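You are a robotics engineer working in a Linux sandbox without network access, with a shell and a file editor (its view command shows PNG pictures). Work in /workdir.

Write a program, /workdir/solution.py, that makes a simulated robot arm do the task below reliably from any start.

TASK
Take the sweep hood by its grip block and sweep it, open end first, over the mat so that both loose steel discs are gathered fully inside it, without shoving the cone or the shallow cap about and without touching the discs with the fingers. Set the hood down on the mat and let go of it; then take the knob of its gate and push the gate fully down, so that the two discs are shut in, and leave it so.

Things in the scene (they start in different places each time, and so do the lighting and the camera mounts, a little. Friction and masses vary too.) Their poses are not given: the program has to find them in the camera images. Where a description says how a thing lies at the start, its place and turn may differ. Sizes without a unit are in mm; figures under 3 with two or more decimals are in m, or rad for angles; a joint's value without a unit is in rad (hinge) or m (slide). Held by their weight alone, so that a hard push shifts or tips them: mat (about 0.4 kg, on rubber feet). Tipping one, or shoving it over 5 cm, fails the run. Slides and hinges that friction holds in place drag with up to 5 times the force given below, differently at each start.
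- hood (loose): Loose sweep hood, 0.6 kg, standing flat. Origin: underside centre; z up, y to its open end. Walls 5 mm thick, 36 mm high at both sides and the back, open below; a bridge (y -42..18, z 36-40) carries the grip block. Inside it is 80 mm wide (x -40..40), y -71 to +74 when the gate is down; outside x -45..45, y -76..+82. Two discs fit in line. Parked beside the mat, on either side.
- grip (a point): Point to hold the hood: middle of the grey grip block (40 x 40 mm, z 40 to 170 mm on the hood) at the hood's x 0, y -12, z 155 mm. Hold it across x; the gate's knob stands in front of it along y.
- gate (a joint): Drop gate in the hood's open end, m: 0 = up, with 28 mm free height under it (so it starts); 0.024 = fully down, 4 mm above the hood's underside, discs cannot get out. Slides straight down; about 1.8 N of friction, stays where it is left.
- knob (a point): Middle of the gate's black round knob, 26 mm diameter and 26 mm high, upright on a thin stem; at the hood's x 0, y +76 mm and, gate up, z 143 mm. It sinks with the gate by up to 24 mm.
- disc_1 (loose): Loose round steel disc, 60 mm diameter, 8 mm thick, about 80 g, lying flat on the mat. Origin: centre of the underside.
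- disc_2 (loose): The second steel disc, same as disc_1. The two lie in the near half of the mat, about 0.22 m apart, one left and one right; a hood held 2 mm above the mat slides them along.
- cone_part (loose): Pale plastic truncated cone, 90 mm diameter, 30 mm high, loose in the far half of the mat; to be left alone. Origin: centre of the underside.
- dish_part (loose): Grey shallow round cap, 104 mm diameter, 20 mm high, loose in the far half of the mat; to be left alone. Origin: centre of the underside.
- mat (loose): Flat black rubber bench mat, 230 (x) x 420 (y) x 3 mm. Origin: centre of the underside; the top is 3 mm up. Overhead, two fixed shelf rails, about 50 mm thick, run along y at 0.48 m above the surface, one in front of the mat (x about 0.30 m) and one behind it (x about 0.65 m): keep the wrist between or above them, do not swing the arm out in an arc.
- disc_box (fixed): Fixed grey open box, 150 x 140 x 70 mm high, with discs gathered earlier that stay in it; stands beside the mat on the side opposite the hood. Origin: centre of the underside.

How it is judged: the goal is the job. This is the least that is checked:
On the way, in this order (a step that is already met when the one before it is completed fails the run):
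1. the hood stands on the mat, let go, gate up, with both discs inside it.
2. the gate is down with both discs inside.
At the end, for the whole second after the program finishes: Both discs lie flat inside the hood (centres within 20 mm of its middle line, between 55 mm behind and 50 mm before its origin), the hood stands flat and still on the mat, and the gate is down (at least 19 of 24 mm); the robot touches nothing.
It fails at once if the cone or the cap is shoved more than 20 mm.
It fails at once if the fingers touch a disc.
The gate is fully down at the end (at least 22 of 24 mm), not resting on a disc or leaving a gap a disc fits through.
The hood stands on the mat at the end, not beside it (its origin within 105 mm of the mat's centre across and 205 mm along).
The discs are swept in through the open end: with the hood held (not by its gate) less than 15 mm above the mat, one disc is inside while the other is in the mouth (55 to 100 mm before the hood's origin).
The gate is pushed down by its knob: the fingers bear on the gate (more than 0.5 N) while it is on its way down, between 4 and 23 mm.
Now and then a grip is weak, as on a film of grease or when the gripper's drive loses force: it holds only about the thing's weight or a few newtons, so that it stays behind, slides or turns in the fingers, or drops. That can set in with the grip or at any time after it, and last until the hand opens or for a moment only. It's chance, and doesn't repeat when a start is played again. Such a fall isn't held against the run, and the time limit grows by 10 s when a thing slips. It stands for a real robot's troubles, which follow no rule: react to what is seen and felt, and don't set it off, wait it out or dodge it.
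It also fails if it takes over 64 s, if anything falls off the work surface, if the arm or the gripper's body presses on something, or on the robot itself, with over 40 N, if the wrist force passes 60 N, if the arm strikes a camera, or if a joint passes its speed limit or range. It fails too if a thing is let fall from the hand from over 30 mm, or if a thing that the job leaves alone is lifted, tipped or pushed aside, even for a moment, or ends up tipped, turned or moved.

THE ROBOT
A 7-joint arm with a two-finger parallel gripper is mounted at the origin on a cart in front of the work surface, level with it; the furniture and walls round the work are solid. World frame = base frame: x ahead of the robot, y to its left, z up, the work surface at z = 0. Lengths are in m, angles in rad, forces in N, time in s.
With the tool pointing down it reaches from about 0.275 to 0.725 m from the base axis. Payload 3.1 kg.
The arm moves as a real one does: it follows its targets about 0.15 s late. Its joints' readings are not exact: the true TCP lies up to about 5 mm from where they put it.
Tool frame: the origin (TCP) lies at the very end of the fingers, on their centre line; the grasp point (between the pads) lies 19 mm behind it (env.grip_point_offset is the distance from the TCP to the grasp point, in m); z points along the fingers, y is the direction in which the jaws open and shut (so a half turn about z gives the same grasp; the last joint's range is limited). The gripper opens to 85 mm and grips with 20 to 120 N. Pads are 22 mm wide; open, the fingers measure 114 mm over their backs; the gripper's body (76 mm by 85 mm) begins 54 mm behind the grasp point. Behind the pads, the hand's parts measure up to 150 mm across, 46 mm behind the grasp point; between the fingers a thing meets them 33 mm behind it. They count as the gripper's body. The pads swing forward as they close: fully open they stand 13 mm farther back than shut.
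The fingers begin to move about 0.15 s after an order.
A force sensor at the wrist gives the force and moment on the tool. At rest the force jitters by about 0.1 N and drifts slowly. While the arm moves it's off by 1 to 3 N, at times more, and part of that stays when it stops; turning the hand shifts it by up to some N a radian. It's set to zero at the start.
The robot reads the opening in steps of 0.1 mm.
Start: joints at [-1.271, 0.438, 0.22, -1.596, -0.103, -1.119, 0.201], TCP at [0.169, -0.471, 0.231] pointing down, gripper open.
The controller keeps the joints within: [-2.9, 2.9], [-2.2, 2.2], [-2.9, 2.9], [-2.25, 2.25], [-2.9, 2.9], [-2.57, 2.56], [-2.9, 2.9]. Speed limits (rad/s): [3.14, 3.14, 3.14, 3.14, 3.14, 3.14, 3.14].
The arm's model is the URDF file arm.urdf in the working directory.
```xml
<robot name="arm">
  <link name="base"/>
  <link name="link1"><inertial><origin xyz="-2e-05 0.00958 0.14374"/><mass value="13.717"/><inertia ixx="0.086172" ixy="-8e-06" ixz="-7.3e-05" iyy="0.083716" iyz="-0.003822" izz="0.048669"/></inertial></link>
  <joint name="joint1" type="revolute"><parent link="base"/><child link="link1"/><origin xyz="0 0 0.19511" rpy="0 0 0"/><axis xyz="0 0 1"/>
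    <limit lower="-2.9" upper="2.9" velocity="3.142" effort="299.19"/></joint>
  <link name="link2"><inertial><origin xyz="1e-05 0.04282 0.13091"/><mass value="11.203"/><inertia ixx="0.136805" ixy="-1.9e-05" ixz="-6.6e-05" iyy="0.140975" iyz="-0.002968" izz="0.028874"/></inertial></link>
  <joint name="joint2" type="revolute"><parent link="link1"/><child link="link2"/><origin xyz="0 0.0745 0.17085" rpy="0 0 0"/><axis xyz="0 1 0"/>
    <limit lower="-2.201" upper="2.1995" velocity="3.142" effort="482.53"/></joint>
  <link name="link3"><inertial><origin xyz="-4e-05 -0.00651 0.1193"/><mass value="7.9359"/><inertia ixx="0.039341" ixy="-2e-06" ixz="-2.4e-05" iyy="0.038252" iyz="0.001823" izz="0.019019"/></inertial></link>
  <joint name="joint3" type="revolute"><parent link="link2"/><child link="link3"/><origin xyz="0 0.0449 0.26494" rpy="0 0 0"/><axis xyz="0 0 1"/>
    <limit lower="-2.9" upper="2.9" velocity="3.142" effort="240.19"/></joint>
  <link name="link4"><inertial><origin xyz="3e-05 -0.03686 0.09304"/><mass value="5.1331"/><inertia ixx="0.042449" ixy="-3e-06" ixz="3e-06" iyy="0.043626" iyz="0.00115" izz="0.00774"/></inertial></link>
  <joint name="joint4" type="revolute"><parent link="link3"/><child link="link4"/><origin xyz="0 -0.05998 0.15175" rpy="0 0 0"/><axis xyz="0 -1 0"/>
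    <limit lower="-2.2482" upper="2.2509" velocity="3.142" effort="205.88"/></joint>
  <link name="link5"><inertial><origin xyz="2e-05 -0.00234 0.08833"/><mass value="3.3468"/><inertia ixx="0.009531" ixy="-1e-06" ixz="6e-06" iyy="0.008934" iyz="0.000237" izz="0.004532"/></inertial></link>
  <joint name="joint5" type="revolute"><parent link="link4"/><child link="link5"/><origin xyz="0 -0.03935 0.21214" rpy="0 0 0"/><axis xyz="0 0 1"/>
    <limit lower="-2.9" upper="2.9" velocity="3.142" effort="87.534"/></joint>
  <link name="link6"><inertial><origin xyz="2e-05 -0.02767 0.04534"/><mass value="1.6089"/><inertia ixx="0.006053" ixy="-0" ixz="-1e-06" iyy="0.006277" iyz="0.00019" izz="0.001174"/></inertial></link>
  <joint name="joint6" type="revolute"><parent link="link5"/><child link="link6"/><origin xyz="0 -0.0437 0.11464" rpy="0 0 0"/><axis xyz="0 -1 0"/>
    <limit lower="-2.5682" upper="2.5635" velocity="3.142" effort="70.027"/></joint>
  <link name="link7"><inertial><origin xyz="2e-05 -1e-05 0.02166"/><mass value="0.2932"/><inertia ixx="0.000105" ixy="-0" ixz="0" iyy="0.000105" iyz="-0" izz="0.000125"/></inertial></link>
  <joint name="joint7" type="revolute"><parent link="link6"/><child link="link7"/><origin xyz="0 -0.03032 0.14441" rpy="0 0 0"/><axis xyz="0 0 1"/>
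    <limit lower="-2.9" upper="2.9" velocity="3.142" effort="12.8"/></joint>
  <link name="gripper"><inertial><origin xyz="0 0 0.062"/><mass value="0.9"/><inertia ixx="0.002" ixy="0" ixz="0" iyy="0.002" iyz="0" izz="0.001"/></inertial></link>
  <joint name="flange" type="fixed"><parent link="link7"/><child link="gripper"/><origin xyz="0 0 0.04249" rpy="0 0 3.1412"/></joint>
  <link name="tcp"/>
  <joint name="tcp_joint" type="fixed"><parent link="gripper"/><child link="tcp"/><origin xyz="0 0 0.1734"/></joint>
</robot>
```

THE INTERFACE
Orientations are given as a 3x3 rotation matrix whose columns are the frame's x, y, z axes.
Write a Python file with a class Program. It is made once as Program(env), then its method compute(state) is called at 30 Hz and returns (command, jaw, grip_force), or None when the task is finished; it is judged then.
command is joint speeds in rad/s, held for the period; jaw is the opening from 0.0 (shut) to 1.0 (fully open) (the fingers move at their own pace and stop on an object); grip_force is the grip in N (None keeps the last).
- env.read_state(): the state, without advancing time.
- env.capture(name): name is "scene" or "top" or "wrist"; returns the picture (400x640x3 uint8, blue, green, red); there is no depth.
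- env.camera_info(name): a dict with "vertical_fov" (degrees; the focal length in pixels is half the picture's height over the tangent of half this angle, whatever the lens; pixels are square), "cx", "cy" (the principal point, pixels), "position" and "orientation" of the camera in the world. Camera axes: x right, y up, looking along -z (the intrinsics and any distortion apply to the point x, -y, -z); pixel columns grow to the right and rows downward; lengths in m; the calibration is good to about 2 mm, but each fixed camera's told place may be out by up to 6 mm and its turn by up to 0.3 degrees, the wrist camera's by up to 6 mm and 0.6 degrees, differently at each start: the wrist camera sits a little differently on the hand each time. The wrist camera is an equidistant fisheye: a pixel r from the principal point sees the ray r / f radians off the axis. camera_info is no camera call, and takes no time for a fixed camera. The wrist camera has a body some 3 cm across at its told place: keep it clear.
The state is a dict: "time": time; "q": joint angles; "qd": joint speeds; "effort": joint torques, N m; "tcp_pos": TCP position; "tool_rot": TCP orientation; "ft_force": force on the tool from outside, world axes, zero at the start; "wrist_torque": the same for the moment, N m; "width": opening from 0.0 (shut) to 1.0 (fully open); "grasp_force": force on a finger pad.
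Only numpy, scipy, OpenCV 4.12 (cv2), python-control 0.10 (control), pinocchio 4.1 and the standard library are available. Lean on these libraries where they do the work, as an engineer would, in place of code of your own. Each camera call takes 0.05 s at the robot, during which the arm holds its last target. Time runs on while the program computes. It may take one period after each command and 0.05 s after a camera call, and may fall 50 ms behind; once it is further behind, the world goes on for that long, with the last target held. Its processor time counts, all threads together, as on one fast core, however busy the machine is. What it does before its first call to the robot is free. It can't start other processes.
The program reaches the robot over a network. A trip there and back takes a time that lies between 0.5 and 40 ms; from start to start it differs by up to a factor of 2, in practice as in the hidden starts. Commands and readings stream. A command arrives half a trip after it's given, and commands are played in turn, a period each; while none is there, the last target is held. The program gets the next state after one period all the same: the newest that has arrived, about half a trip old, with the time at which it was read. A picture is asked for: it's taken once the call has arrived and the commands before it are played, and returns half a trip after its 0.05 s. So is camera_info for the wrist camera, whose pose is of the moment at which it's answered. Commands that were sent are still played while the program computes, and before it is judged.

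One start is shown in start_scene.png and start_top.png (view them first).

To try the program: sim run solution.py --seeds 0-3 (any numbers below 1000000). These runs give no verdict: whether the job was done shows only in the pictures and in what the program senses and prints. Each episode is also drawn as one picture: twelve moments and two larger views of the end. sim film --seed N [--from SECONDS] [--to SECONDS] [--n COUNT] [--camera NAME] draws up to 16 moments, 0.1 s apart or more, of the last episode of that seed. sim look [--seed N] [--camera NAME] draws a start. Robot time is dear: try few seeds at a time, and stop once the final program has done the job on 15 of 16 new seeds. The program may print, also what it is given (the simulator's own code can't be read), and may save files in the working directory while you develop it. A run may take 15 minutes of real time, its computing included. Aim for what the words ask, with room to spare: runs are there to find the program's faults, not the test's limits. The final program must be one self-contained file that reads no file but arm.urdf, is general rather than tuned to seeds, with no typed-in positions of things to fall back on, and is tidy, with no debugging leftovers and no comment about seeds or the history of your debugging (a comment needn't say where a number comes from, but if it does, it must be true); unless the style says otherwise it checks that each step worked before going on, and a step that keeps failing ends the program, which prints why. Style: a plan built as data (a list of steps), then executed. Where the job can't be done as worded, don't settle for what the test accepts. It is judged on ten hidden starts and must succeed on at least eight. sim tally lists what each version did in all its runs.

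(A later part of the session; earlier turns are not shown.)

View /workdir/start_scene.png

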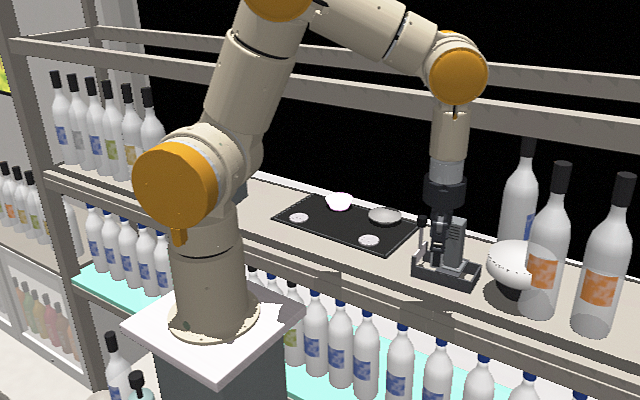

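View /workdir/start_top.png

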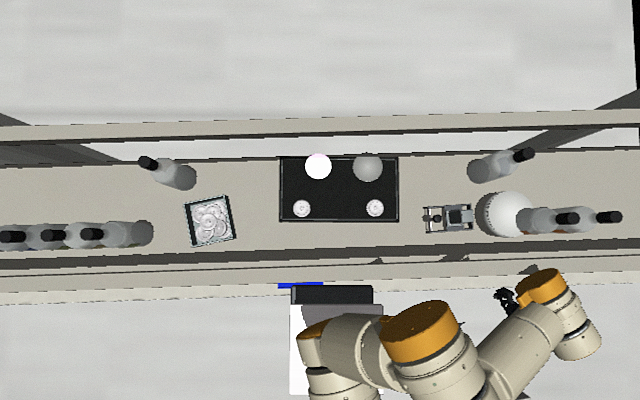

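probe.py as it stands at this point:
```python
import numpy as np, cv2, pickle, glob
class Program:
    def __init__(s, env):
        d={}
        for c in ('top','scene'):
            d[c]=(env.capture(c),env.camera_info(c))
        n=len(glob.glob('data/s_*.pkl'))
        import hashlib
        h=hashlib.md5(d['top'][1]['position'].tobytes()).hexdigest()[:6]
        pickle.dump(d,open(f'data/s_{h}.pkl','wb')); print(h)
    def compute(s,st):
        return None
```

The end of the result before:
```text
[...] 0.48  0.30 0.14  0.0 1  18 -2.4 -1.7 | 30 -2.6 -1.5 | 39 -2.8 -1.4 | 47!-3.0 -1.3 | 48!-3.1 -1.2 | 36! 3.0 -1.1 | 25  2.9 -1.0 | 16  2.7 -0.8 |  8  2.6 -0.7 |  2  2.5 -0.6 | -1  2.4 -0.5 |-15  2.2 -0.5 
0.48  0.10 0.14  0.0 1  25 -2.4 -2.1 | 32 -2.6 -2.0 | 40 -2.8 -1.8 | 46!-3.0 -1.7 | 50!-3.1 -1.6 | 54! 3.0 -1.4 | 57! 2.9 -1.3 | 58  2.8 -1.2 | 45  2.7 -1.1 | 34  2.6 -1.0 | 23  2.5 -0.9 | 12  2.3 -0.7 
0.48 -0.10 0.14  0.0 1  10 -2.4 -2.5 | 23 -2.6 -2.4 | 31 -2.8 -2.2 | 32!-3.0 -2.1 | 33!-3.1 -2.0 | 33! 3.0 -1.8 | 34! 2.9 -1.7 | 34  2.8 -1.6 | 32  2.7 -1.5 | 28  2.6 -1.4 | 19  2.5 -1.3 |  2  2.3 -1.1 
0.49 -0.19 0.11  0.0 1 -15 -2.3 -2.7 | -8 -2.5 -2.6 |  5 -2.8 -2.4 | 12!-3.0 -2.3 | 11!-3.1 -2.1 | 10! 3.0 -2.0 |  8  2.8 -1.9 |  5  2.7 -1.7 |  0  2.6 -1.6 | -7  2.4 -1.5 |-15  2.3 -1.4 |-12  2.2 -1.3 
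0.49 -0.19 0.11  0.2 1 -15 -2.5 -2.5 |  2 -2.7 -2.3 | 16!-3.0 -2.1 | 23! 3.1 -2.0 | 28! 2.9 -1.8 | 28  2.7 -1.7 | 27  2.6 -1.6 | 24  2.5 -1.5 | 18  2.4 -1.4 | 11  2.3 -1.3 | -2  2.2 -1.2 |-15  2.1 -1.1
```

```bash
cd /workdir; cat > core.py <<'E'
import cv2
import numpy as np
import pinocchio as pin
from scipy.interpolate import CubicSpline
from scipy.ndimage import map_coordinates
from scipy.optimize import least_squares

DT = 1 / 30
UP = np.array([0.0, 0.0, 1.0])

# ---------------------------------------------------------------- poses


def pose(p=(0, 0, 0), rotvec=(0, 0, 0)):
    return pin.SE3(pin.exp3(np.array(rotvec, float)), np.array(p, float))


def flat(x, y, yaw, z=0.0):
    return pose((x, y, z), (0, 0, yaw))


def yaw_of(T):
    return np.arctan2(T.rotation[1, 0], T.rotation[0, 0])


def apply(T, points):
    return np.asarray(points, float) @ T.rotation.T + T.translation


def raised(T, dz):
    return pose((0, 0, dz)) * T


def between(A, B, s):
    turn = pin.log3(B.rotation @ A.rotation.T)
    return pin.SE3(pin.exp3(s * turn) @ A.rotation, (1 - s) * A.translation + s * B.translation)


def ease(duration):
    """Minimum-jerk progress, one value per control period."""
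    n = max(int(np.ceil(duration / DT)), 2)
    s = np.arange(1, n + 1) / n
    return s ** 3 * (10 - 15 * s + 6 * s * s)


# Tool pointing down, jaws across a frame's x, wrist camera on the frame's +y side.
TOOL_DOWN = pin.SE3(np.array([[0.0, 1, 0], [1, 0, 0], [0, 0, -1]]), np.zeros(3))


class StepFailed(Exception):
    pass


# ---------------------------------------------------------------- arm

RAIL_X, RAIL_SKEW, RAIL_Z = (0.300, 0.649), 0.036, 0.4845
RAIL_HALF = (0.0165, 0.024)
JOINT_LIMIT = np.array([2.9, 2.2, 2.9, 2.25, 2.9, 2.56, 2.9]) - 0.04
# Cylinders round the links: joint, ends in that joint's frame, radius.
LINK_CYLINDERS = [
    (2, (0, .045, .08), (0, .045, .265), .074), (3, (0, 0, 0), (0, 0, .15), .070),
    (4, (0, -.039, 0), (0, -.039, .212), .052), (5, (0, 0, 0), (0, 0, .115), .046),
    (6, (0, .11, 0), (0, -.063, 0), .047), (6, (0, -.03, 0), (0, -.03, .144), .034),
    (7, (0, 0, 0), (0, 0, .05), .040), (7, (0, 0, .05), (0, 0, .12), .100), (7, (0, 0, .12), (0, 0, .216), .075)]
SWIVELS = np.arange(-0.4, 1.21, 0.1)
AMPLE_CLEARANCE = 0.03


class Arm:
    """Kinematics with joint 3 as the redundancy ("swivel"), and clearance from the rails."""

    def __init__(self):
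        self.model = pin.buildModelFromUrdf("arm.urdf")
        self.data = self.model.createData()
        self.tcp = self.model.getFrameId("tcp")
        turn = np.linspace(0, 2 * np.pi, 24, endpoint=False)[:, None]
        self.skin = []
        for joint, a, b, radius in LINK_CYLINDERS:
            a, b = np.array(a), np.array(b)
            length = np.linalg.norm(b - a)
            u = np.array([1.0, 0, 0])
            ring = radius * (np.cos(turn) * u + np.sin(turn) * np.cross((b - a) / length, u))
            self.skin.append((joint, np.vstack([p + ring for p in np.linspace(a, b, int(length / .015) + 2)])))

    def fk(self, q):
        pin.framesForwardKinematics(self.model, self.data, q)
        return self.data.oMf[self.tcp].copy()

    def ik(self, T, swivel, seed):
        q = seed.copy()
        q[2] = swivel
        for _ in range(40):
            now = self.fk(q)
            error = np.r_[T.translation - now.translation, pin.log3(T.rotation @ now.rotation.T)]
            if np.abs(error).max() < 1e-5:
                return q if (np.abs(q) < JOINT_LIMIT).all() else None
            J = pin.computeFrameJacobian(self.model, self.data, q, self.tcp, pin.LOCAL_WORLD_ALIGNED)
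            J[:, 2] = 0
            step = J.T @ np.linalg.solve(J @ J.T + 1e-5 * np.eye(6), error)
            q += step * min(1.0, 0.5 / np.abs(step).max())
        return None

    def seed(self, T, swivel, flipped):
        """An elbow-up posture near T, with the wrist in its usual branch or rolled over."""
        bearing = np.arctan2(T.translation[1], T.translation[0])
        q = np.array([bearing - 0.7 * swivel, 0.6, swivel, -1.5, -0.6 * swivel, -1.1, 0.0])
        if flipped:
            q[4:6] = q[4] + np.pi, -q[5]
        spin = self.fk(q).rotation.T @ T.rotation
        q[6] = np.arctan2(spin[1, 0], spin[0, 0])
        return q

    def clearance(self, q):
        pin.forwardKinematics(self.model, self.data, q)
        points = np.vstack([apply(self.data.oMi[joint], skin) for joint, skin in self.skin])
        x = points[:, 0] + RAIL_SKEW * points[:, 1]
        dx = np.minimum(np.abs(x - RAIL_X[0]), np.abs(x - RAIL_X[1])) - RAIL_HALF[0]
        dz = np.abs(points[:, 2] - RAIL_Z) - RAIL_HALF[1]
        return (np.hypot(np.maximum(dx, 0), np.maximum(dz, 0)) + np.minimum(np.maximum(dx, dz), 0)).min()

    def posture(self, T, flipped, near=0.4):
        """(clearance, joints) at T: clear of the rails first, swivel close to `near` second."""
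        best = (-np.inf, -1.0, None)
        for swivel in SWIVELS:
            q = self.ik(T, swivel, self.seed(T, swivel, flipped))
            if q is not None:
                room = self.clearance(q)
                score = min(room, AMPLE_CLEARANCE) - 0.004 * abs(swivel - near)
                if score > best[0]:
                    best = (score, room, q)
        return best[1:]

    def way_in(self, start, goal, flipped):
        """Joint path from in front of the rails, over the front one and down between them to `goal`."""
        here = self.fk(start)
        above = self.ik(pin.SE3(here.rotation, here.translation * (.75, .75, 0) + (0, 0, .56)), start[2], start)
        T = self.fk(goal)
        vias = [goal]
        for x, z, lean in ((T.translation[0], .42, .1), (.43, .57, .3)):
            via = pin.SE3(pin.exp3(np.array([0, -lean, 0])) @ T.rotation, np.array([x, T.translation[1], z]))
            vias.append(self.ik(via, max(goal[2], .8) if flipped else goal[2], vias[-1]))
            if vias[-1] is None:
                raise StepFailed("no way over the front rail")
        knots = np.array([start, above] + vias[::-1])
        weight = np.array([1.3, 1.8, 1.3, 1.5, .7, .7, .7])
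        span = np.r_[0, np.cumsum(np.linalg.norm(np.diff(knots, axis=0) * weight, axis=1) ** .7)]
        curve = CubicSpline(span / span[-1], knots, bc_type="clamped")
        duration = np.abs(curve(np.linspace(0, 1, 200), 1) * np.sqrt(weight)).max() / 1.9
        return curve(np.linspace(0, 1, int(duration / DT) + 1)[1:])
E
cat > t1.py <<'E'
from core import *
np.set_printoptions(precision=2,suppress=True,linewidth=220)
A=Arm();q0=np.array([-1.2706,  0.4453,  0.2206, -1.6017, -0.1017, -1.1194,  0.2013])
import time
for f in (0,1):
  for y in (-.15,-.05,.05,.15):
    t=time.time();T=flat(.48,y,0,.25)*TOOL_DOWN
    c,q=A.posture(T,f);t=time.time()-t
    try:P=A.way_in(q0,q,f)
    except StepFailed as e: print(f,y,e,q);continue
    cs=np.array([A.clearance(p) for p in P])
    print(f,y,round(c,3),q,len(P)/30,cs.min().round(3),cs.argmin(),abs(P).max(0),abs(np.diff(P,axis=0)).max()*30,abs(np.diff(P,2,axis=0)).max()*900,t)
E
python3 t1.py
```

```text
0 -0.15 0.073 [-0.48  0.38  0.4  -1.62 -0.16 -1.17 -1.61] 3.066666666666667 0.033 0 [1.3  0.44 0.41 1.62 0.16 2.12 1.83] 2.2794745549869955 5.452656095877173 0.0037741661071777344
0 -0.05 0.07 [-0.29  0.34  0.4  -1.69 -0.14 -1.14 -1.42] 2.6333333333333333 0.033 0 [1.31 0.44 0.41 1.69 0.14 2.12 1.59] 2.2705725207297545 6.140113283910509 0.003141164779663086
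0 0.05 0.068 [-0.08  0.34  0.4  -1.69 -0.14 -1.14 -1.21] 2.2333333333333334 0.034 0 [1.33 0.44 0.4  1.69 0.14 2.14 1.31] 2.127064180754866 8.444902346054839 0.0031936168670654297
0 0.15 0.065 [ 0.13  0.38  0.4  -1.62 -0.16 -1.17 -1.01] 2.8 0.033 0 [1.34 0.44 0.4  1.62 0.18 2.16 1.04] 1.670198619367912 5.853388955844907 0.002940654754638672
1 -0.15 no way over the front rail [-1.03  0.41  0.8  -1.63  2.83  1.23  1.41]
1 -0.05 no way over the front rail [-0.92  0.36  0.9  -1.72  2.84  1.2   1.63]
1 0.05 no way over the front rail [-0.71  0.36  0.9  -1.72  2.84  1.2   1.84]
1 0.15 no way over the front rail [-0.42  0.41  0.8  -1.63  2.83  1.23  2.01]
```

```bash
cd /workdir; python3 - <<'E'
s=open('core.py').read()
s=s.replace("def ik(self, T, swivel, seed):","def ik(self, T, swivel, seed, limit=JOINT_LIMIT):").replace("(np.abs(q) < JOINT_LIMIT).all()","(np.abs(q) < limit).all()")
s=s.replace("self.ik(via, max(goal[2], .8) if flipped else goal[2], vias[-1])","self.ik(via, goal[2], vias[-1], limit=np.inf)").replace("def way_in(self, start, goal, flipped)","def way_in(self, start, goal)")
s=s.replace("return curve(np.linspace(0, 1, int(duration / DT) + 1)[1:])","return np.clip(curve(np.linspace(0, 1, int(duration / DT) + 1)[1:]), -JOINT_LIMIT, JOINT_LIMIT)")
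s=s.replace("knots = np.array([start, above] + vias[::-1])","knots = np.clip([start, above] + vias[::-1], 0.03 - JOINT_LIMIT, JOINT_LIMIT - 0.01)")
s=s.replace(".max() / 1.9",".max() / 1.5")
open('core.py','w').write(s)
E
sed -i 's/way_in(q0,q,f)/way_in(q0,q)/' t1.py; python3 t1.py
```

```text
0 -0.15 0.073 [-0.48  0.38  0.4  -1.62 -0.16 -1.17 -1.61] 3.8666666666666667 0.033 0 [1.3  0.44 0.41 1.62 0.16 2.12 1.83] 1.8080067813822265 3.4685600507213366 0.003985166549682617
0 -0.05 0.07 [-0.29  0.34  0.4  -1.69 -0.14 -1.14 -1.42] 3.3333333333333335 0.033 0 [1.31 0.44 0.41 1.69 0.14 2.12 1.59] 1.7939105481014772 3.8668893743784905 0.0034639835357666016
0 0.05 0.068 [-0.08  0.34  0.4  -1.69 -0.14 -1.14 -1.21] 2.8333333333333335 0.033 0 [1.33 0.44 0.4  1.69 0.14 2.14 1.31] 1.6758972744175682 5.414853634435035 0.0035734176635742188
0 0.15 0.065 [ 0.13  0.38  0.4  -1.62 -0.16 -1.17 -1.01] 3.533333333333333 0.033 0 [1.34 0.44 0.4  1.62 0.18 2.16 1.04] 1.3236989056488224 3.767994119068563 0.0036363601684570312
1 -0.15 0.071 [-1.03  0.41  0.8  -1.63  2.83  1.23  1.41] 6.4 -0.016 152 [1.65 0.45 0.81 1.63 2.86 2.04 1.41] 1.7992978548049288 7.1616035594561644 0.002232074737548828
1 -0.05 no way over the front rail [-0.92  0.36  0.9  -1.72  2.84  1.2   1.63]
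1 0.05 no way over the front rail [-0.71  0.36  0.9  -1.72  2.84  1.2   1.84]
1 0.15 0.065 [-0.42  0.41  0.8  -1.63  2.83  1.23  2.01] 6.2 0.033 0 [1.27 0.45 0.81 1.63 2.86 2.04 2.01] 1.7994332355715192 6.756419893665733 0.002407550811767578
```

```bash
cd /workdir; python3 - <<'E'
s=open('core.py').read()
s=s.replace("self.ik(via, goal[2], vias[-1], limit=np.inf)","self.ik(via, 0.4, self.seed(via, 0.4, goal[5] > 0), limit=np.inf)")
open('core.py','w').write(s)
E
sed -i 's/T=flat(.48,y,0,.25)/T=flat(.48,y,np.pi,.25)/' t1.py; python3 t1.py
cat core.py > probe.py; cat >> probe.py <<'E'
import pickle,hashlib
class Program:
    def __init__(s, env):
        s.env=env;s.A=Arm();s.st=env.read_state();s.q=s.st['q'].copy();s.log=[];s.shots=[]
        s.top=(env.capture('top'),env.camera_info('top'))
        s.h=hashlib.md5(s.top[1]['position'].tobytes()).hexdigest()[:6]
        s.g=s.run()
    def shot(s):
        for i in range(10): yield s.q
        im=s.env.capture('wrist');s.shots.append((im,s.env.camera_info('wrist'),s.env.read_state()))
    def go(s,T,d):
        c,q=s.A.posture(T,s.f,s.q[2]);print(c,q)
        T0=s.A.fk(s.q);q3=s.q[2]
        for u in ease(d): yield s.A.ik(between(T0,T,u),q3+u*(q[2]-q3),s.q,np.inf)
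    def run(s):
        x,y,s.f={'dded3d':(.444,.41,1),'a0654f':(.41,-.305,0),'32c93e':(.41,-.42,0),'a5a0ff':(.52,.39,0)}[s.h]
        c,q=s.A.posture(flat(.48,-.05,np.pi,.25)*TOOL_DOWN,s.f)
        yield from s.A.way_in(s.q,q)
        yield from s.shot()
        yield from s.go(flat(.48,0,np.pi/2*(1 if s.q[6]>0 else -1)*(1 if s.f else -1)*(-1 if s.f else 1)*(-1 if 0 else 1),.25)*TOOL_DOWN,1.5)
        yield from s.shot()
        yield from s.go(flat(.48,.05,0,.25)*TOOL_DOWN,1.5)
        yield from s.shot()
        yield from s.go(flat(.46,y-.03,0,.26)*TOOL_DOWN,2)
        yield from s.shot()
        yield from s.go(flat(x,y-.012,0,.2)*TOOL_DOWN,1)
        yield from s.shot()
        pickle.dump((s.top,s.shots,s.log),open(f'data/w_{s.h}.pkl','wb'))
    def compute(s,st):
        s.log.append((st,s.q.copy()))
        q=next(s.g,None)
        if q is None: return None
        v=(q-s.q)/DT;s.q=q.copy()
        return v,1.0,None
E
python3 - <<'E'
from core import *
A=Arm()
for f in (0,1):
  for y in (np.pi,np.pi/2,0,-np.pi/2):print(f,y,A.posture(flat(.48,0,y,.25)*TOOL_DOWN,f))
E
```

```text
0 -0.15 0.073 [-0.48  0.38  0.4  -1.62 -0.16 -1.17  1.53] 2.5 0.033 0 [1.31 0.44 0.41 1.62 0.16 2.09 1.53] 1.7954482549784145 5.947034087701253 0.0044443607330322266
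0 -0.05 0.07 [-0.29  0.34  0.4  -1.69 -0.14 -1.14  1.72] 2.7 0.033 0 [1.32 0.44 0.41 1.69 0.14 2.11 1.72] 1.802527215642784 5.554804765261445 0.003860950469970703
0 0.05 0.068 [-0.08  0.34  0.4  -1.69 -0.14 -1.14  1.93] 3.0 0.033 0 [1.33 0.44 0.4  1.69 0.14 2.15 1.93] 1.8008737163509203 4.971808339857442 0.003828763961791992
0 0.15 0.065 [ 0.13  0.38  0.4  -1.62 -0.16 -1.17  2.13] 3.4 0.033 0 [1.34 0.44 0.4  1.62 0.18 2.19 2.16] 1.753940363486013 4.318854974089836 0.0037026405334472656
1 -0.15 0.071 [-1.03  0.41  0.8  -1.63  2.83  1.23 -1.73] 6.433333333333334 -0.016 147 [1.31 0.45 0.8  1.63 2.86 2.04 2.2 ] 1.7935445006584372 5.131594567258668 0.0024428367614746094
1 -0.05 0.07 [-0.92  0.36  0.9  -1.72  2.84  1.2  -1.51] 6.533333333333333 -0.015 143 [1.27 0.45 0.9  1.72 2.86 2.04 2.  ] 1.7966916921571996 6.62965512645215 0.0020492076873779297
1 0.05 0.068 [-0.71  0.36  0.9  -1.72  2.84  1.2  -1.31] 6.5 0.016 139 [1.27 0.45 0.9  1.72 2.86 2.04 1.72] 1.797542687852045 5.709173161854686 0.0022339820861816406
1 0.15 0.065 [-0.42  0.41  0.8  -1.63  2.83  1.23 -1.13] 6.366666666666666 0.031 166 [1.29 0.45 0.8  1.63 2.86 2.04 1.41] 1.8003112480970507 5.824650106713447 0.0020537376403808594
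0 3.141592653589793 (np.float64(0.06889494288913907), array([-0.18247577,  0.33125496,  0.4       , -1.70077873, -0.13998452,
       -1.13779193,  1.82810993]))
0 1.5707963267948966 (np.float64(0.06889530046174798), array([-0.26035566,  0.30999851,  0.5       , -1.73767877, -0.16204397,
       -1.13494165, -2.8529205 ]))
0 0 (np.float64(0.06889494288913907), array([-0.18247577,  0.33125496,  0.4       , -1.70077873, -0.13998452,
       -1.13779193, -1.31348272]))
0 -1.5707963267948966 (np.float64(0.06889494289708697), array([-0.18247577,  0.33125496,  0.4       , -1.70077873, -0.13998452,
       -1.13779193,  0.25731361]))
1 3.141592653589793 (np.float64(0.06889448015633814), array([-0.82204899,  0.35698409,  0.9       , -1.7309097 ,  2.8433162 ,
        1.19842845, -1.41298158]))
1 1.5707963267948966 (np.float64(0.06889447926479048), array([-0.82204898,  0.35698408,  0.9       , -1.7309097 ,  2.8433162 ,
        1.19842845,  0.15781475]))
1 0 (np.float64(0.06889448015633809), array([-0.82204899,  0.35698409,  0.9       , -1.7309097 ,  2.8433162 ,
        1.19842845,  1.72861108]))
1 -1.5707963267948966 (np.float64(0.06889449845406953), array([-0.99448529,  0.40711848,  1.2       , -1.75701976,  2.74279204,
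        1.25453431, -2.83507726]))
```

```bash
cd /workdir; python3 - <<'E'
s=open('core.py').read()
a=s.index("        knots = np.clip(")
s=s[:a]+'''        knots = np.clip([start, above] + vias[::-1], -JOINT_LIMIT, JOINT_LIMIT)
        stamps = np.r_[0, np.cumsum((np.abs(np.diff(knots, axis=0)) / TRANSIT_SPEED).max(axis=1))]
        times = np.arange(-0.5, stamps[-1] + 0.5, DT)
        window = np.hanning(17) / np.hanning(17).sum()
        return np.column_stack([np.convolve(np.interp(times, stamps, k), window, "valid") for k in knots.T])
'''
s=s.replace("SWIVELS =","TRANSIT_SPEED = np.array([1.0, 0.6, 1.0, 0.8, 2.0, 2.0, 2.0])\nSWIVELS =")
s=s.replace("from scipy.interpolate import CubicSpline\n","")
open('core.py','w').write(s)
E
sed -i 's/T=flat(.48,y,np.pi,.25)/T=flat(.48,y,np.pi*(f-.5),.25)/; s/(-.15,-.05,.05,.15)/(0,.05,.1,.15)/' t1.py; python3 t1.py
```

```text
0 0 0.069 [-0.18  0.33  0.4  -1.7  -0.14 -1.14  0.26] 3.0 0.032 0 [1.27 0.45 0.4  1.7  0.14 1.99 0.26] 1.2052048057203901 5.876927297538481 0.003528118133544922
0 0.05 0.068 [-0.08  0.34  0.4  -1.69 -0.14 -1.14  0.36] 3.1666666666666665 0.032 0 [1.27 0.45 0.4  1.69 0.14 2.   0.36] 1.2052048057203901 5.690373104923063 0.002886056900024414
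0 0.1 0.066 [ 0.03  0.35  0.4  -1.67 -0.15 -1.15  0.46] 3.3 0.032 0 [1.27 0.45 0.4  1.67 0.15 2.   0.46] 1.2052048057203901 5.524695568324356 0.002910137176513672
0 0.15 0.065 [ 0.13  0.38  0.4  -1.62 -0.16 -1.17  0.56] 3.433333333333333 0.032 0 [1.27 0.45 0.4  1.62 0.17 2.01 0.56] 1.2052048057203901 5.374752364342461 0.002923727035522461
1 0 0.069 [-0.82  0.36  0.9  -1.73  2.84  1.2   0.16] 4.066666666666666 0.021 89 [1.27 0.45 0.9  1.73 2.86 1.92 0.27] 2.000000000000006 11.982863767149965 0.0018155574798583984
1 0.05 0.068 [-0.71  0.36  0.9  -1.72  2.84  1.2   0.27] 4.066666666666666 0.032 0 [1.27 0.45 0.9  1.72 2.86 1.92 0.27] 2.000000000000006 11.982863767149965 0.0018029212951660156
1 0.1 0.066 [-0.54  0.38  0.8  -1.68  2.85  1.21  0.33] 3.966666666666667 0.032 0 [1.27 0.45 0.8  1.68 2.86 1.92 0.33] 2.000000000000006 11.982863767149965 0.0020263195037841797
1 0.15 0.065 [-0.42  0.41  0.8  -1.63  2.83  1.23  0.44] 3.966666666666667 0.032 0 [1.27 0.45 0.8  1.63 2.86 1.92 0.44] 2.000000000000006 11.982863767149965 0.002025127410888672
```

```bash
cd /workdir; python3 - <<'E'
p=open('probe.py').read();p=p[p.index('import pickle,hashlib'):]
a=p.index("        c,q=s.A.posture(flat(.48,-.05");b=p.index("        yield from s.go(flat(.46,y-.03")
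p=p[:a]+'''        c,q=s.A.posture(flat(.48,.08,np.pi*(s.f-.5),.25)*TOOL_DOWN,s.f)
        yield from s.A.way_in(s.q,q)
        yield from s.shot()
        yield from s.go(flat(.48,.08,0,.25)*TOOL_DOWN,1.5)
        yield from s.shot()
'''+p[b:]
open('probe.py','w').write(open('core.py').read()+p)
E
sim run probe.py --seeds 0; sim run probe.py --seeds 14
```

```text
seed 0: ran (11.66 s)
  peaks (forces smoothed over 0.04 s; joint_speed as a share of its limit): {'wrist_N': 4.28, 'joint_speed': 0.64}
  printed:
    0.06672590443859176 [-0.5819387   0.36990161  0.8        -1.69153531  2.85962148  1.20001742
      1.8588252 ]
    0.06683976026329334 [ 0.11834212  0.65380256  0.8        -1.19319605  2.68760242  1.469389
      2.42409437]
    0.04730372406828197 [ 0.14875211  0.71135017  0.8        -1.29199527  2.63968857  1.33992567
      2.50724515]
seed 0 drawn, picture: /workdir/pics/film_19_0.png
1 run
seed 14: ran (11.03 s)
  peaks (forces smoothed over 0.04 s; joint_speed as a share of its limit): {'wrist_N': 3.14, 'joint_speed': 0.61}
  printed:
    0.06672614909536322 [-0.01547464  0.34592276  0.4        -1.67864595 -0.14540221 -1.14642347
     -1.14709245]
    0.0359281992827201 [-0.98514422  0.69525498  0.6        -1.06548945 -0.3717028  -1.47976756
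     -2.03640837]
    0.03816764857429381 [-1.08493218  0.60836981  0.6        -1.43189731 -0.35222966 -1.20943304
     -2.01456469]
seed 14 drawn, picture: /workdir/pics/film_20_14.png
1 run
```

```bash
cd /workdir; cat > v.py <<'E'
import pickle,cv2,numpy as np
from core import *
np.set_printoptions(precision=4,suppress=True,linewidth=200)
cols=[];A=Arm()
for h in ('dded3d','32c93e'):
    top,shots,log=pickle.load(open(f'data/w_{h}.pkl','rb'))
    cols.append(np.vstack([s[0] for s in shots]))
    for im,c,st in shots:
        T=A.fk(st['q']);X=T.inverse()*pin.SE3(c['orientation'],c['position'])
        print(X.translation,pin.log3(X.rotation),T.translation-st['tcp_pos'],st['ft_force'],st['tcp_pos'])
    for st,q in log[::8]: print('%.2f'%st['time'],st['q']-q,st['ft_force'])
cv2.imwrite('m.png',np.hstack(cols))
E
python3 v.py
```

View /workdir/m.png

View /workdir/pics/film_19_0.png

```text
[ 0.0774  0.0206 -0.1423] [2.0557 2.0562 0.3185] [0. 0. 0.] [ 3.6879 -8.6998 -0.2547] [0.4842 0.0786 0.2551]
[ 0.0774  0.0206 -0.1423] [2.0557 2.0562 0.3185] [ 0.  0. -0.] [ -4.3335 -10.7392  -0.3211] [0.4837 0.0788 0.2543]
[ 0.0774  0.0206 -0.1423] [2.0557 2.0562 0.3185] [ 0.  0. -0.] [ -4.5174 -10.8861  -0.1949] [0.4638 0.3801 0.2653]
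[ 0.0774  0.0206 -0.1423] [2.0557 2.0562 0.3185] [0. 0. 0.] [ -4.474  -11.0782   0.0206] [0.4484 0.3987 0.2054]
0.07 [-0.0003 -0.0001 -0.0003  0.0001 -0.0001 -0.     -0.    ] [-0.1904 -0.1649  0.1836]
0.33 [-0.0011  0.0163 -0.0001 -0.0309 -0.0038  0.0465  0.0011] [-0.4554 -0.4009 -0.4838]
0.60 [-0.0065  0.0661 -0.     -0.1266 -0.0183  0.1894  0.0055] [-0.9489 -0.5475 -1.647 ]
0.87 [-0.008   0.0699 -0.0003 -0.1384 -0.0205  0.2117  0.0061] [-0.4257 -1.3842 -0.8682]
1.13 [-0.03    0.051  -0.0067 -0.0875 -0.0989  0.0414  0.0111] [-1.1764  1.3424  0.6946]
1.40 [-0.0759  0.0139 -0.0208  0.0169 -0.26   -0.3167  0.0214] [-2.6832  2.0955 -1.7202]
1.67 [-0.0791  0.0131 -0.0204  0.0304 -0.277  -0.356   0.0226] [ 1.5914 -1.7754 -1.6884]
1.93 [-0.0788  0.0125 -0.0202  0.0309 -0.2778 -0.3576  0.0227] [2.9676 0.7788 1.3539]
2.20 [-0.0789  0.012  -0.0204  0.0312 -0.2778 -0.3564  0.0227] [-0.9096 -0.3745  4.4076]
2.47 [-0.0792  0.0118 -0.0209  0.0312 -0.2777 -0.3548  0.0227] [ 0.1594 -2.9214  6.9955]
2.73 [-0.0794  0.0117 -0.021   0.0308 -0.2776 -0.3539  0.0227] [ 2.8127 -6.1061  3.7575]
3.00 [-0.0704 -0.0313 -0.0149  0.0395 -0.1877 -0.2174  0.0026] [  0.6424 -10.6835   4.3631]
3.27 [-0.0521 -0.1167 -0.0071  0.0572 -0.0221  0.0357 -0.0386] [ 3.5812 -8.3374  3.9814]
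3.53 [ 0.0377 -0.0982 -0.1026  0.1121 -0.006   0.1021 -0.0734] [ 4.8811 -8.847   0.075 ]
3.80 [ 0.0912 -0.0728 -0.1425  0.1273 -0.0059  0.108  -0.0814] [ 4.9114 -9.3373  0.975 ]
4.07 [ 0.0172 -0.0187 -0.0276  0.0267 -0.006   0.0203 -0.0165] [ 3.4873 -8.6434 -0.1773]
4.33 [ 0.0027 -0.0105 -0.0039  0.0091 -0.0027  0.0013 -0.0011] [ 3.6825 -8.7556 -0.2272]
4.72 [ 0.0003 -0.0077 -0.0013  0.0064 -0.0015  0.0001 -0.0417] [ 3.5939 -8.9346  0.0656]
4.98 [-0.     -0.0075 -0.0011  0.0062 -0.0014  0.     -0.2019] [ 3.757  -9.6705  0.2543]
5.25 [-0.     -0.0075 -0.0012  0.0062 -0.0014  0.0001 -0.324 ] [  1.5997 -12.4443   0.2845]
5.52 [-0.     -0.0075 -0.0012  0.0063 -0.0014  0.0001 -0.299 ] [ -1.8072 -12.6214   0.8911]
5.78 [-0.     -0.0076 -0.0012  0.0063 -0.0014  0.0001 -0.1466] [ -3.2451 -12.0814   0.3412]
6.05 [-0.     -0.0075 -0.0012  0.0063 -0.0014  0.0001 -0.0164] [ -4.3911 -10.8195  -0.1086]
6.32 [-0.0001 -0.0075 -0.001   0.0063 -0.0014  0.0001 -0.0005] [ -4.3306 -10.8804  -0.3633]
6.70 [-0.0128 -0.0088 -0.0007  0.0031 -0.0005 -0.0015 -0.0107] [ -4.0003 -10.5758  -0.0315]
6.97 [-0.0552 -0.0151 -0.001  -0.0129  0.006  -0.0124 -0.0472] [ -4.8112 -11.6524  -0.3441]
7.23 [-0.094  -0.032  -0.001  -0.0366  0.0184 -0.026  -0.0852] [ -4.3243 -10.1834  -0.6886]
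7.50 [-0.1149 -0.0525 -0.001  -0.0716  0.0308 -0.0443 -0.0975] [ -4.5323 -10.6283   0.2363]
7.77 [-0.1029 -0.0596 -0.001  -0.0898  0.0349 -0.0536 -0.076 ] [ -4.8613 -10.164   -0.1074]
8.03 [-0.0647 -0.0446 -0.0009 -0.07    0.0265 -0.0428 -0.0399] [ -4.3934 -10.8845  -0.6286]
8.30 [-0.0196 -0.018  -0.0009 -0.0225  0.0108 -0.0174 -0.0113] [ -4.2764 -10.5917  -0.1671]
8.57 [-0.0016 -0.0078 -0.0012  0.0037  0.0003 -0.0019 -0.0006] [ -4.2197 -10.7559  -0.2708]
8.96 [-0.0007 -0.0079 -0.0012  0.0061 -0.0009  0.0002 -0.0002] [ -4.3874 -10.9835  -0.2532]
9.22 [-0.0046 -0.0154 -0.0008  0.0299  0.0052  0.0283 -0.0131] [ -4.9424 -11.5016   0.101 ]
9.49 [-0.0095 -0.025  -0.0008  0.0374  0.0135  0.0412 -0.0254] [ -4.8476 -10.8483   0.0747]
9.76 [-0.0053 -0.0172 -0.0009  0.0195  0.0079  0.0203 -0.0141] [ -4.148  -10.9489  -0.4111]
10.03 [-0.0003 -0.0078 -0.0009  0.0071 -0.0006  0.0015 -0.001 ] [ -4.7279 -10.9212  -0.4965]
[ 0.0774  0.0206 -0.1423] [2.0557 2.0562 0.3185] [0. 0. 0.] [ 0.332  -0.0056 -0.314 ] [0.484  0.0801 0.2564]
[ 0.0774  0.0206 -0.1423] [2.0557 2.0562 0.3185] [0. 0. 0.] [ 0.6689  0.2914 -0.4395] [0.4838 0.0799 0.2555]
[ 0.0774  0.0206 -0.1423] [2.0557 2.0561 0.3185] [ 0. -0.  0.] [ 0.5385  0.9031 -0.1173] [ 0.4606 -0.4535  0.2669]
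[ 0.0774  0.0206 -0.1423] [2.0557 2.0562 0.3185] [-0.  0.  0.] [0.0221 0.6934 0.1245] [ 0.412  -0.4357  0.2061]
0.07 [-0.0002 -0.0001 -0.0002  0.0001 -0.0001 -0.     -0.    ] [-0.2553 -0.0084  0.052 ]
0.34 [-0.0011  0.0163 -0.0002 -0.0312 -0.0038  0.047   0.0011] [ 0.0839 -0.4153 -0.2907]
0.61 [-0.0065  0.0688 -0.     -0.1317 -0.0189  0.1971  0.0057] [-1.0094 -0.487  -2.1046]
0.88 [-0.0082  0.0734 -0.0003 -0.145  -0.0213  0.2217  0.0063] [-0.0988  1.0442  0.1121]
1.14 [-0.0624  0.0563 -0.0095 -0.09   -0.0134  0.1412 -0.0037] [-2.6083 -1.1244  0.0672]
1.41 [-0.1793  0.0211 -0.0294  0.0281  0.0055 -0.032  -0.028 ] [-2.2323 -1.8291  1.5777]
1.68 [-0.1889  0.0195 -0.0296  0.0436  0.0128 -0.0578 -0.0307] [ 1.3441 -0.661  -1.703 ]
1.94 [-0.1888  0.0191 -0.0298  0.0439  0.013  -0.0586 -0.0308] [-0.4044  0.2025 -0.3963]
2.21 [-0.187   0.0174 -0.0296  0.0442  0.013  -0.0591 -0.0305] [1.1902 0.6994 0.7979]
2.48 [-0.0848 -0.0583 -0.0149  0.0658  0.01   -0.0764 -0.0162] [-0.0138  1.9589  0.1827]
2.74 [ 0.     -0.1185 -0.0037  0.0977  0.0099 -0.1089 -0.0075] [0.7202 0.2733 1.1626]
3.01 [ 0.0042 -0.0935 -0.0036  0.1435  0.0188 -0.1636 -0.0184] [ 0.3983  0.9253 -0.6531]
3.27 [ 0.0042 -0.0345 -0.0036  0.0526  0.0088 -0.0613 -0.008 ] [ 1.2071 -0.0771 -2.1549]
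3.54 [ 0.0023 -0.011  -0.0021  0.0106  0.0006 -0.0055 -0.0011] [ 0.2054  0.0329 -0.2332]
3.94 [-0.     -0.0079 -0.0011  0.0066 -0.001  -0.0006  0.0094] [ 0.2842  0.4416 -0.0949]
4.21 [-0.0001 -0.0075 -0.001   0.0062 -0.0011 -0.0002  0.1426] [0.2745 0.1043 0.0953]
4.47 [-0.0001 -0.0075 -0.001   0.0062 -0.0011 -0.0002  0.3062] [0.7285 0.717  0.2082]
4.74 [-0.0001 -0.0075 -0.001   0.0062 -0.0011 -0.0002  0.3447] [0.3869 0.9386 0.61  ]
5.01 [-0.0001 -0.0075 -0.001   0.0062 -0.0011 -0.0002  0.2255] [-0.319   0.1524  0.017 ]
5.28 [-0.0001 -0.0075 -0.001   0.0062 -0.0011 -0.0002  0.0538] [ 0.2606  0.5353 -0.3391]
5.54 [-0.0001 -0.0075 -0.001   0.0062 -0.0011 -0.0002  0.0029] [ 0.5395  0.2013 -0.3042]
5.94 [ 0.0063 -0.006  -0.002   0.0083 -0.0013 -0.0008  0.0052] [ 0.4757  0.3155 -0.3896]
6.21 [ 0.0669  0.0099 -0.0106  0.0231 -0.0031 -0.0041  0.0532] [ 1.2078  2.1226 -0.3443]
6.47 [ 0.1515  0.006  -0.024   0.0154  0.0005  0.0015  0.1232] [0.5273 2.3429 0.4619]
6.74 [ 0.1921 -0.0392 -0.0335 -0.0526  0.0229  0.0344  0.1574] [ 0.2978  2.3265 -0.4041]
7.01 [ 0.1518 -0.0911 -0.0343 -0.1311  0.046   0.0711  0.133 ] [-0.4596  1.2923 -0.8926]
7.28 [ 0.0735 -0.0994 -0.0264 -0.1598  0.0489  0.0879  0.0885] [-0.0506 -1.3551  0.1408]
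7.54 [ 0.0172 -0.0587 -0.0133 -0.0998  0.0273  0.0583  0.0425] [ 0.0187 -0.0143  0.5205]
7.81 [-0.0016 -0.012  -0.0032 -0.0135  0.0028  0.013   0.0059] [-0.0805  0.3946 -0.4221]
8.07 [-0.0015 -0.0084 -0.001   0.003  -0.001   0.0019  0.0001] [ 0.564   0.9903 -0.0042]
8.48 [ 0.009   0.0031 -0.001   0.0432 -0.0051 -0.0256 -0.0028] [0.2618 0.9781 0.4082]
8.75 [ 0.0345  0.0285 -0.0006  0.1238 -0.0146 -0.0856 -0.0092] [0.9423 0.4277 0.5145]
9.02 [ 0.0264  0.0166 -0.0009  0.0963 -0.008  -0.0712 -0.0072] [ 0.6742  1.5393 -0.1332]
9.28 [ 0.0053 -0.     -0.001   0.0205 -0.0051 -0.0141 -0.0026] [-0.3895  1.0025  0.0257]
9.55 [ 0.0009 -0.0062 -0.0009  0.008  -0.0024 -0.0013 -0.0006] [0.2238 0.5302 0.3102]
```

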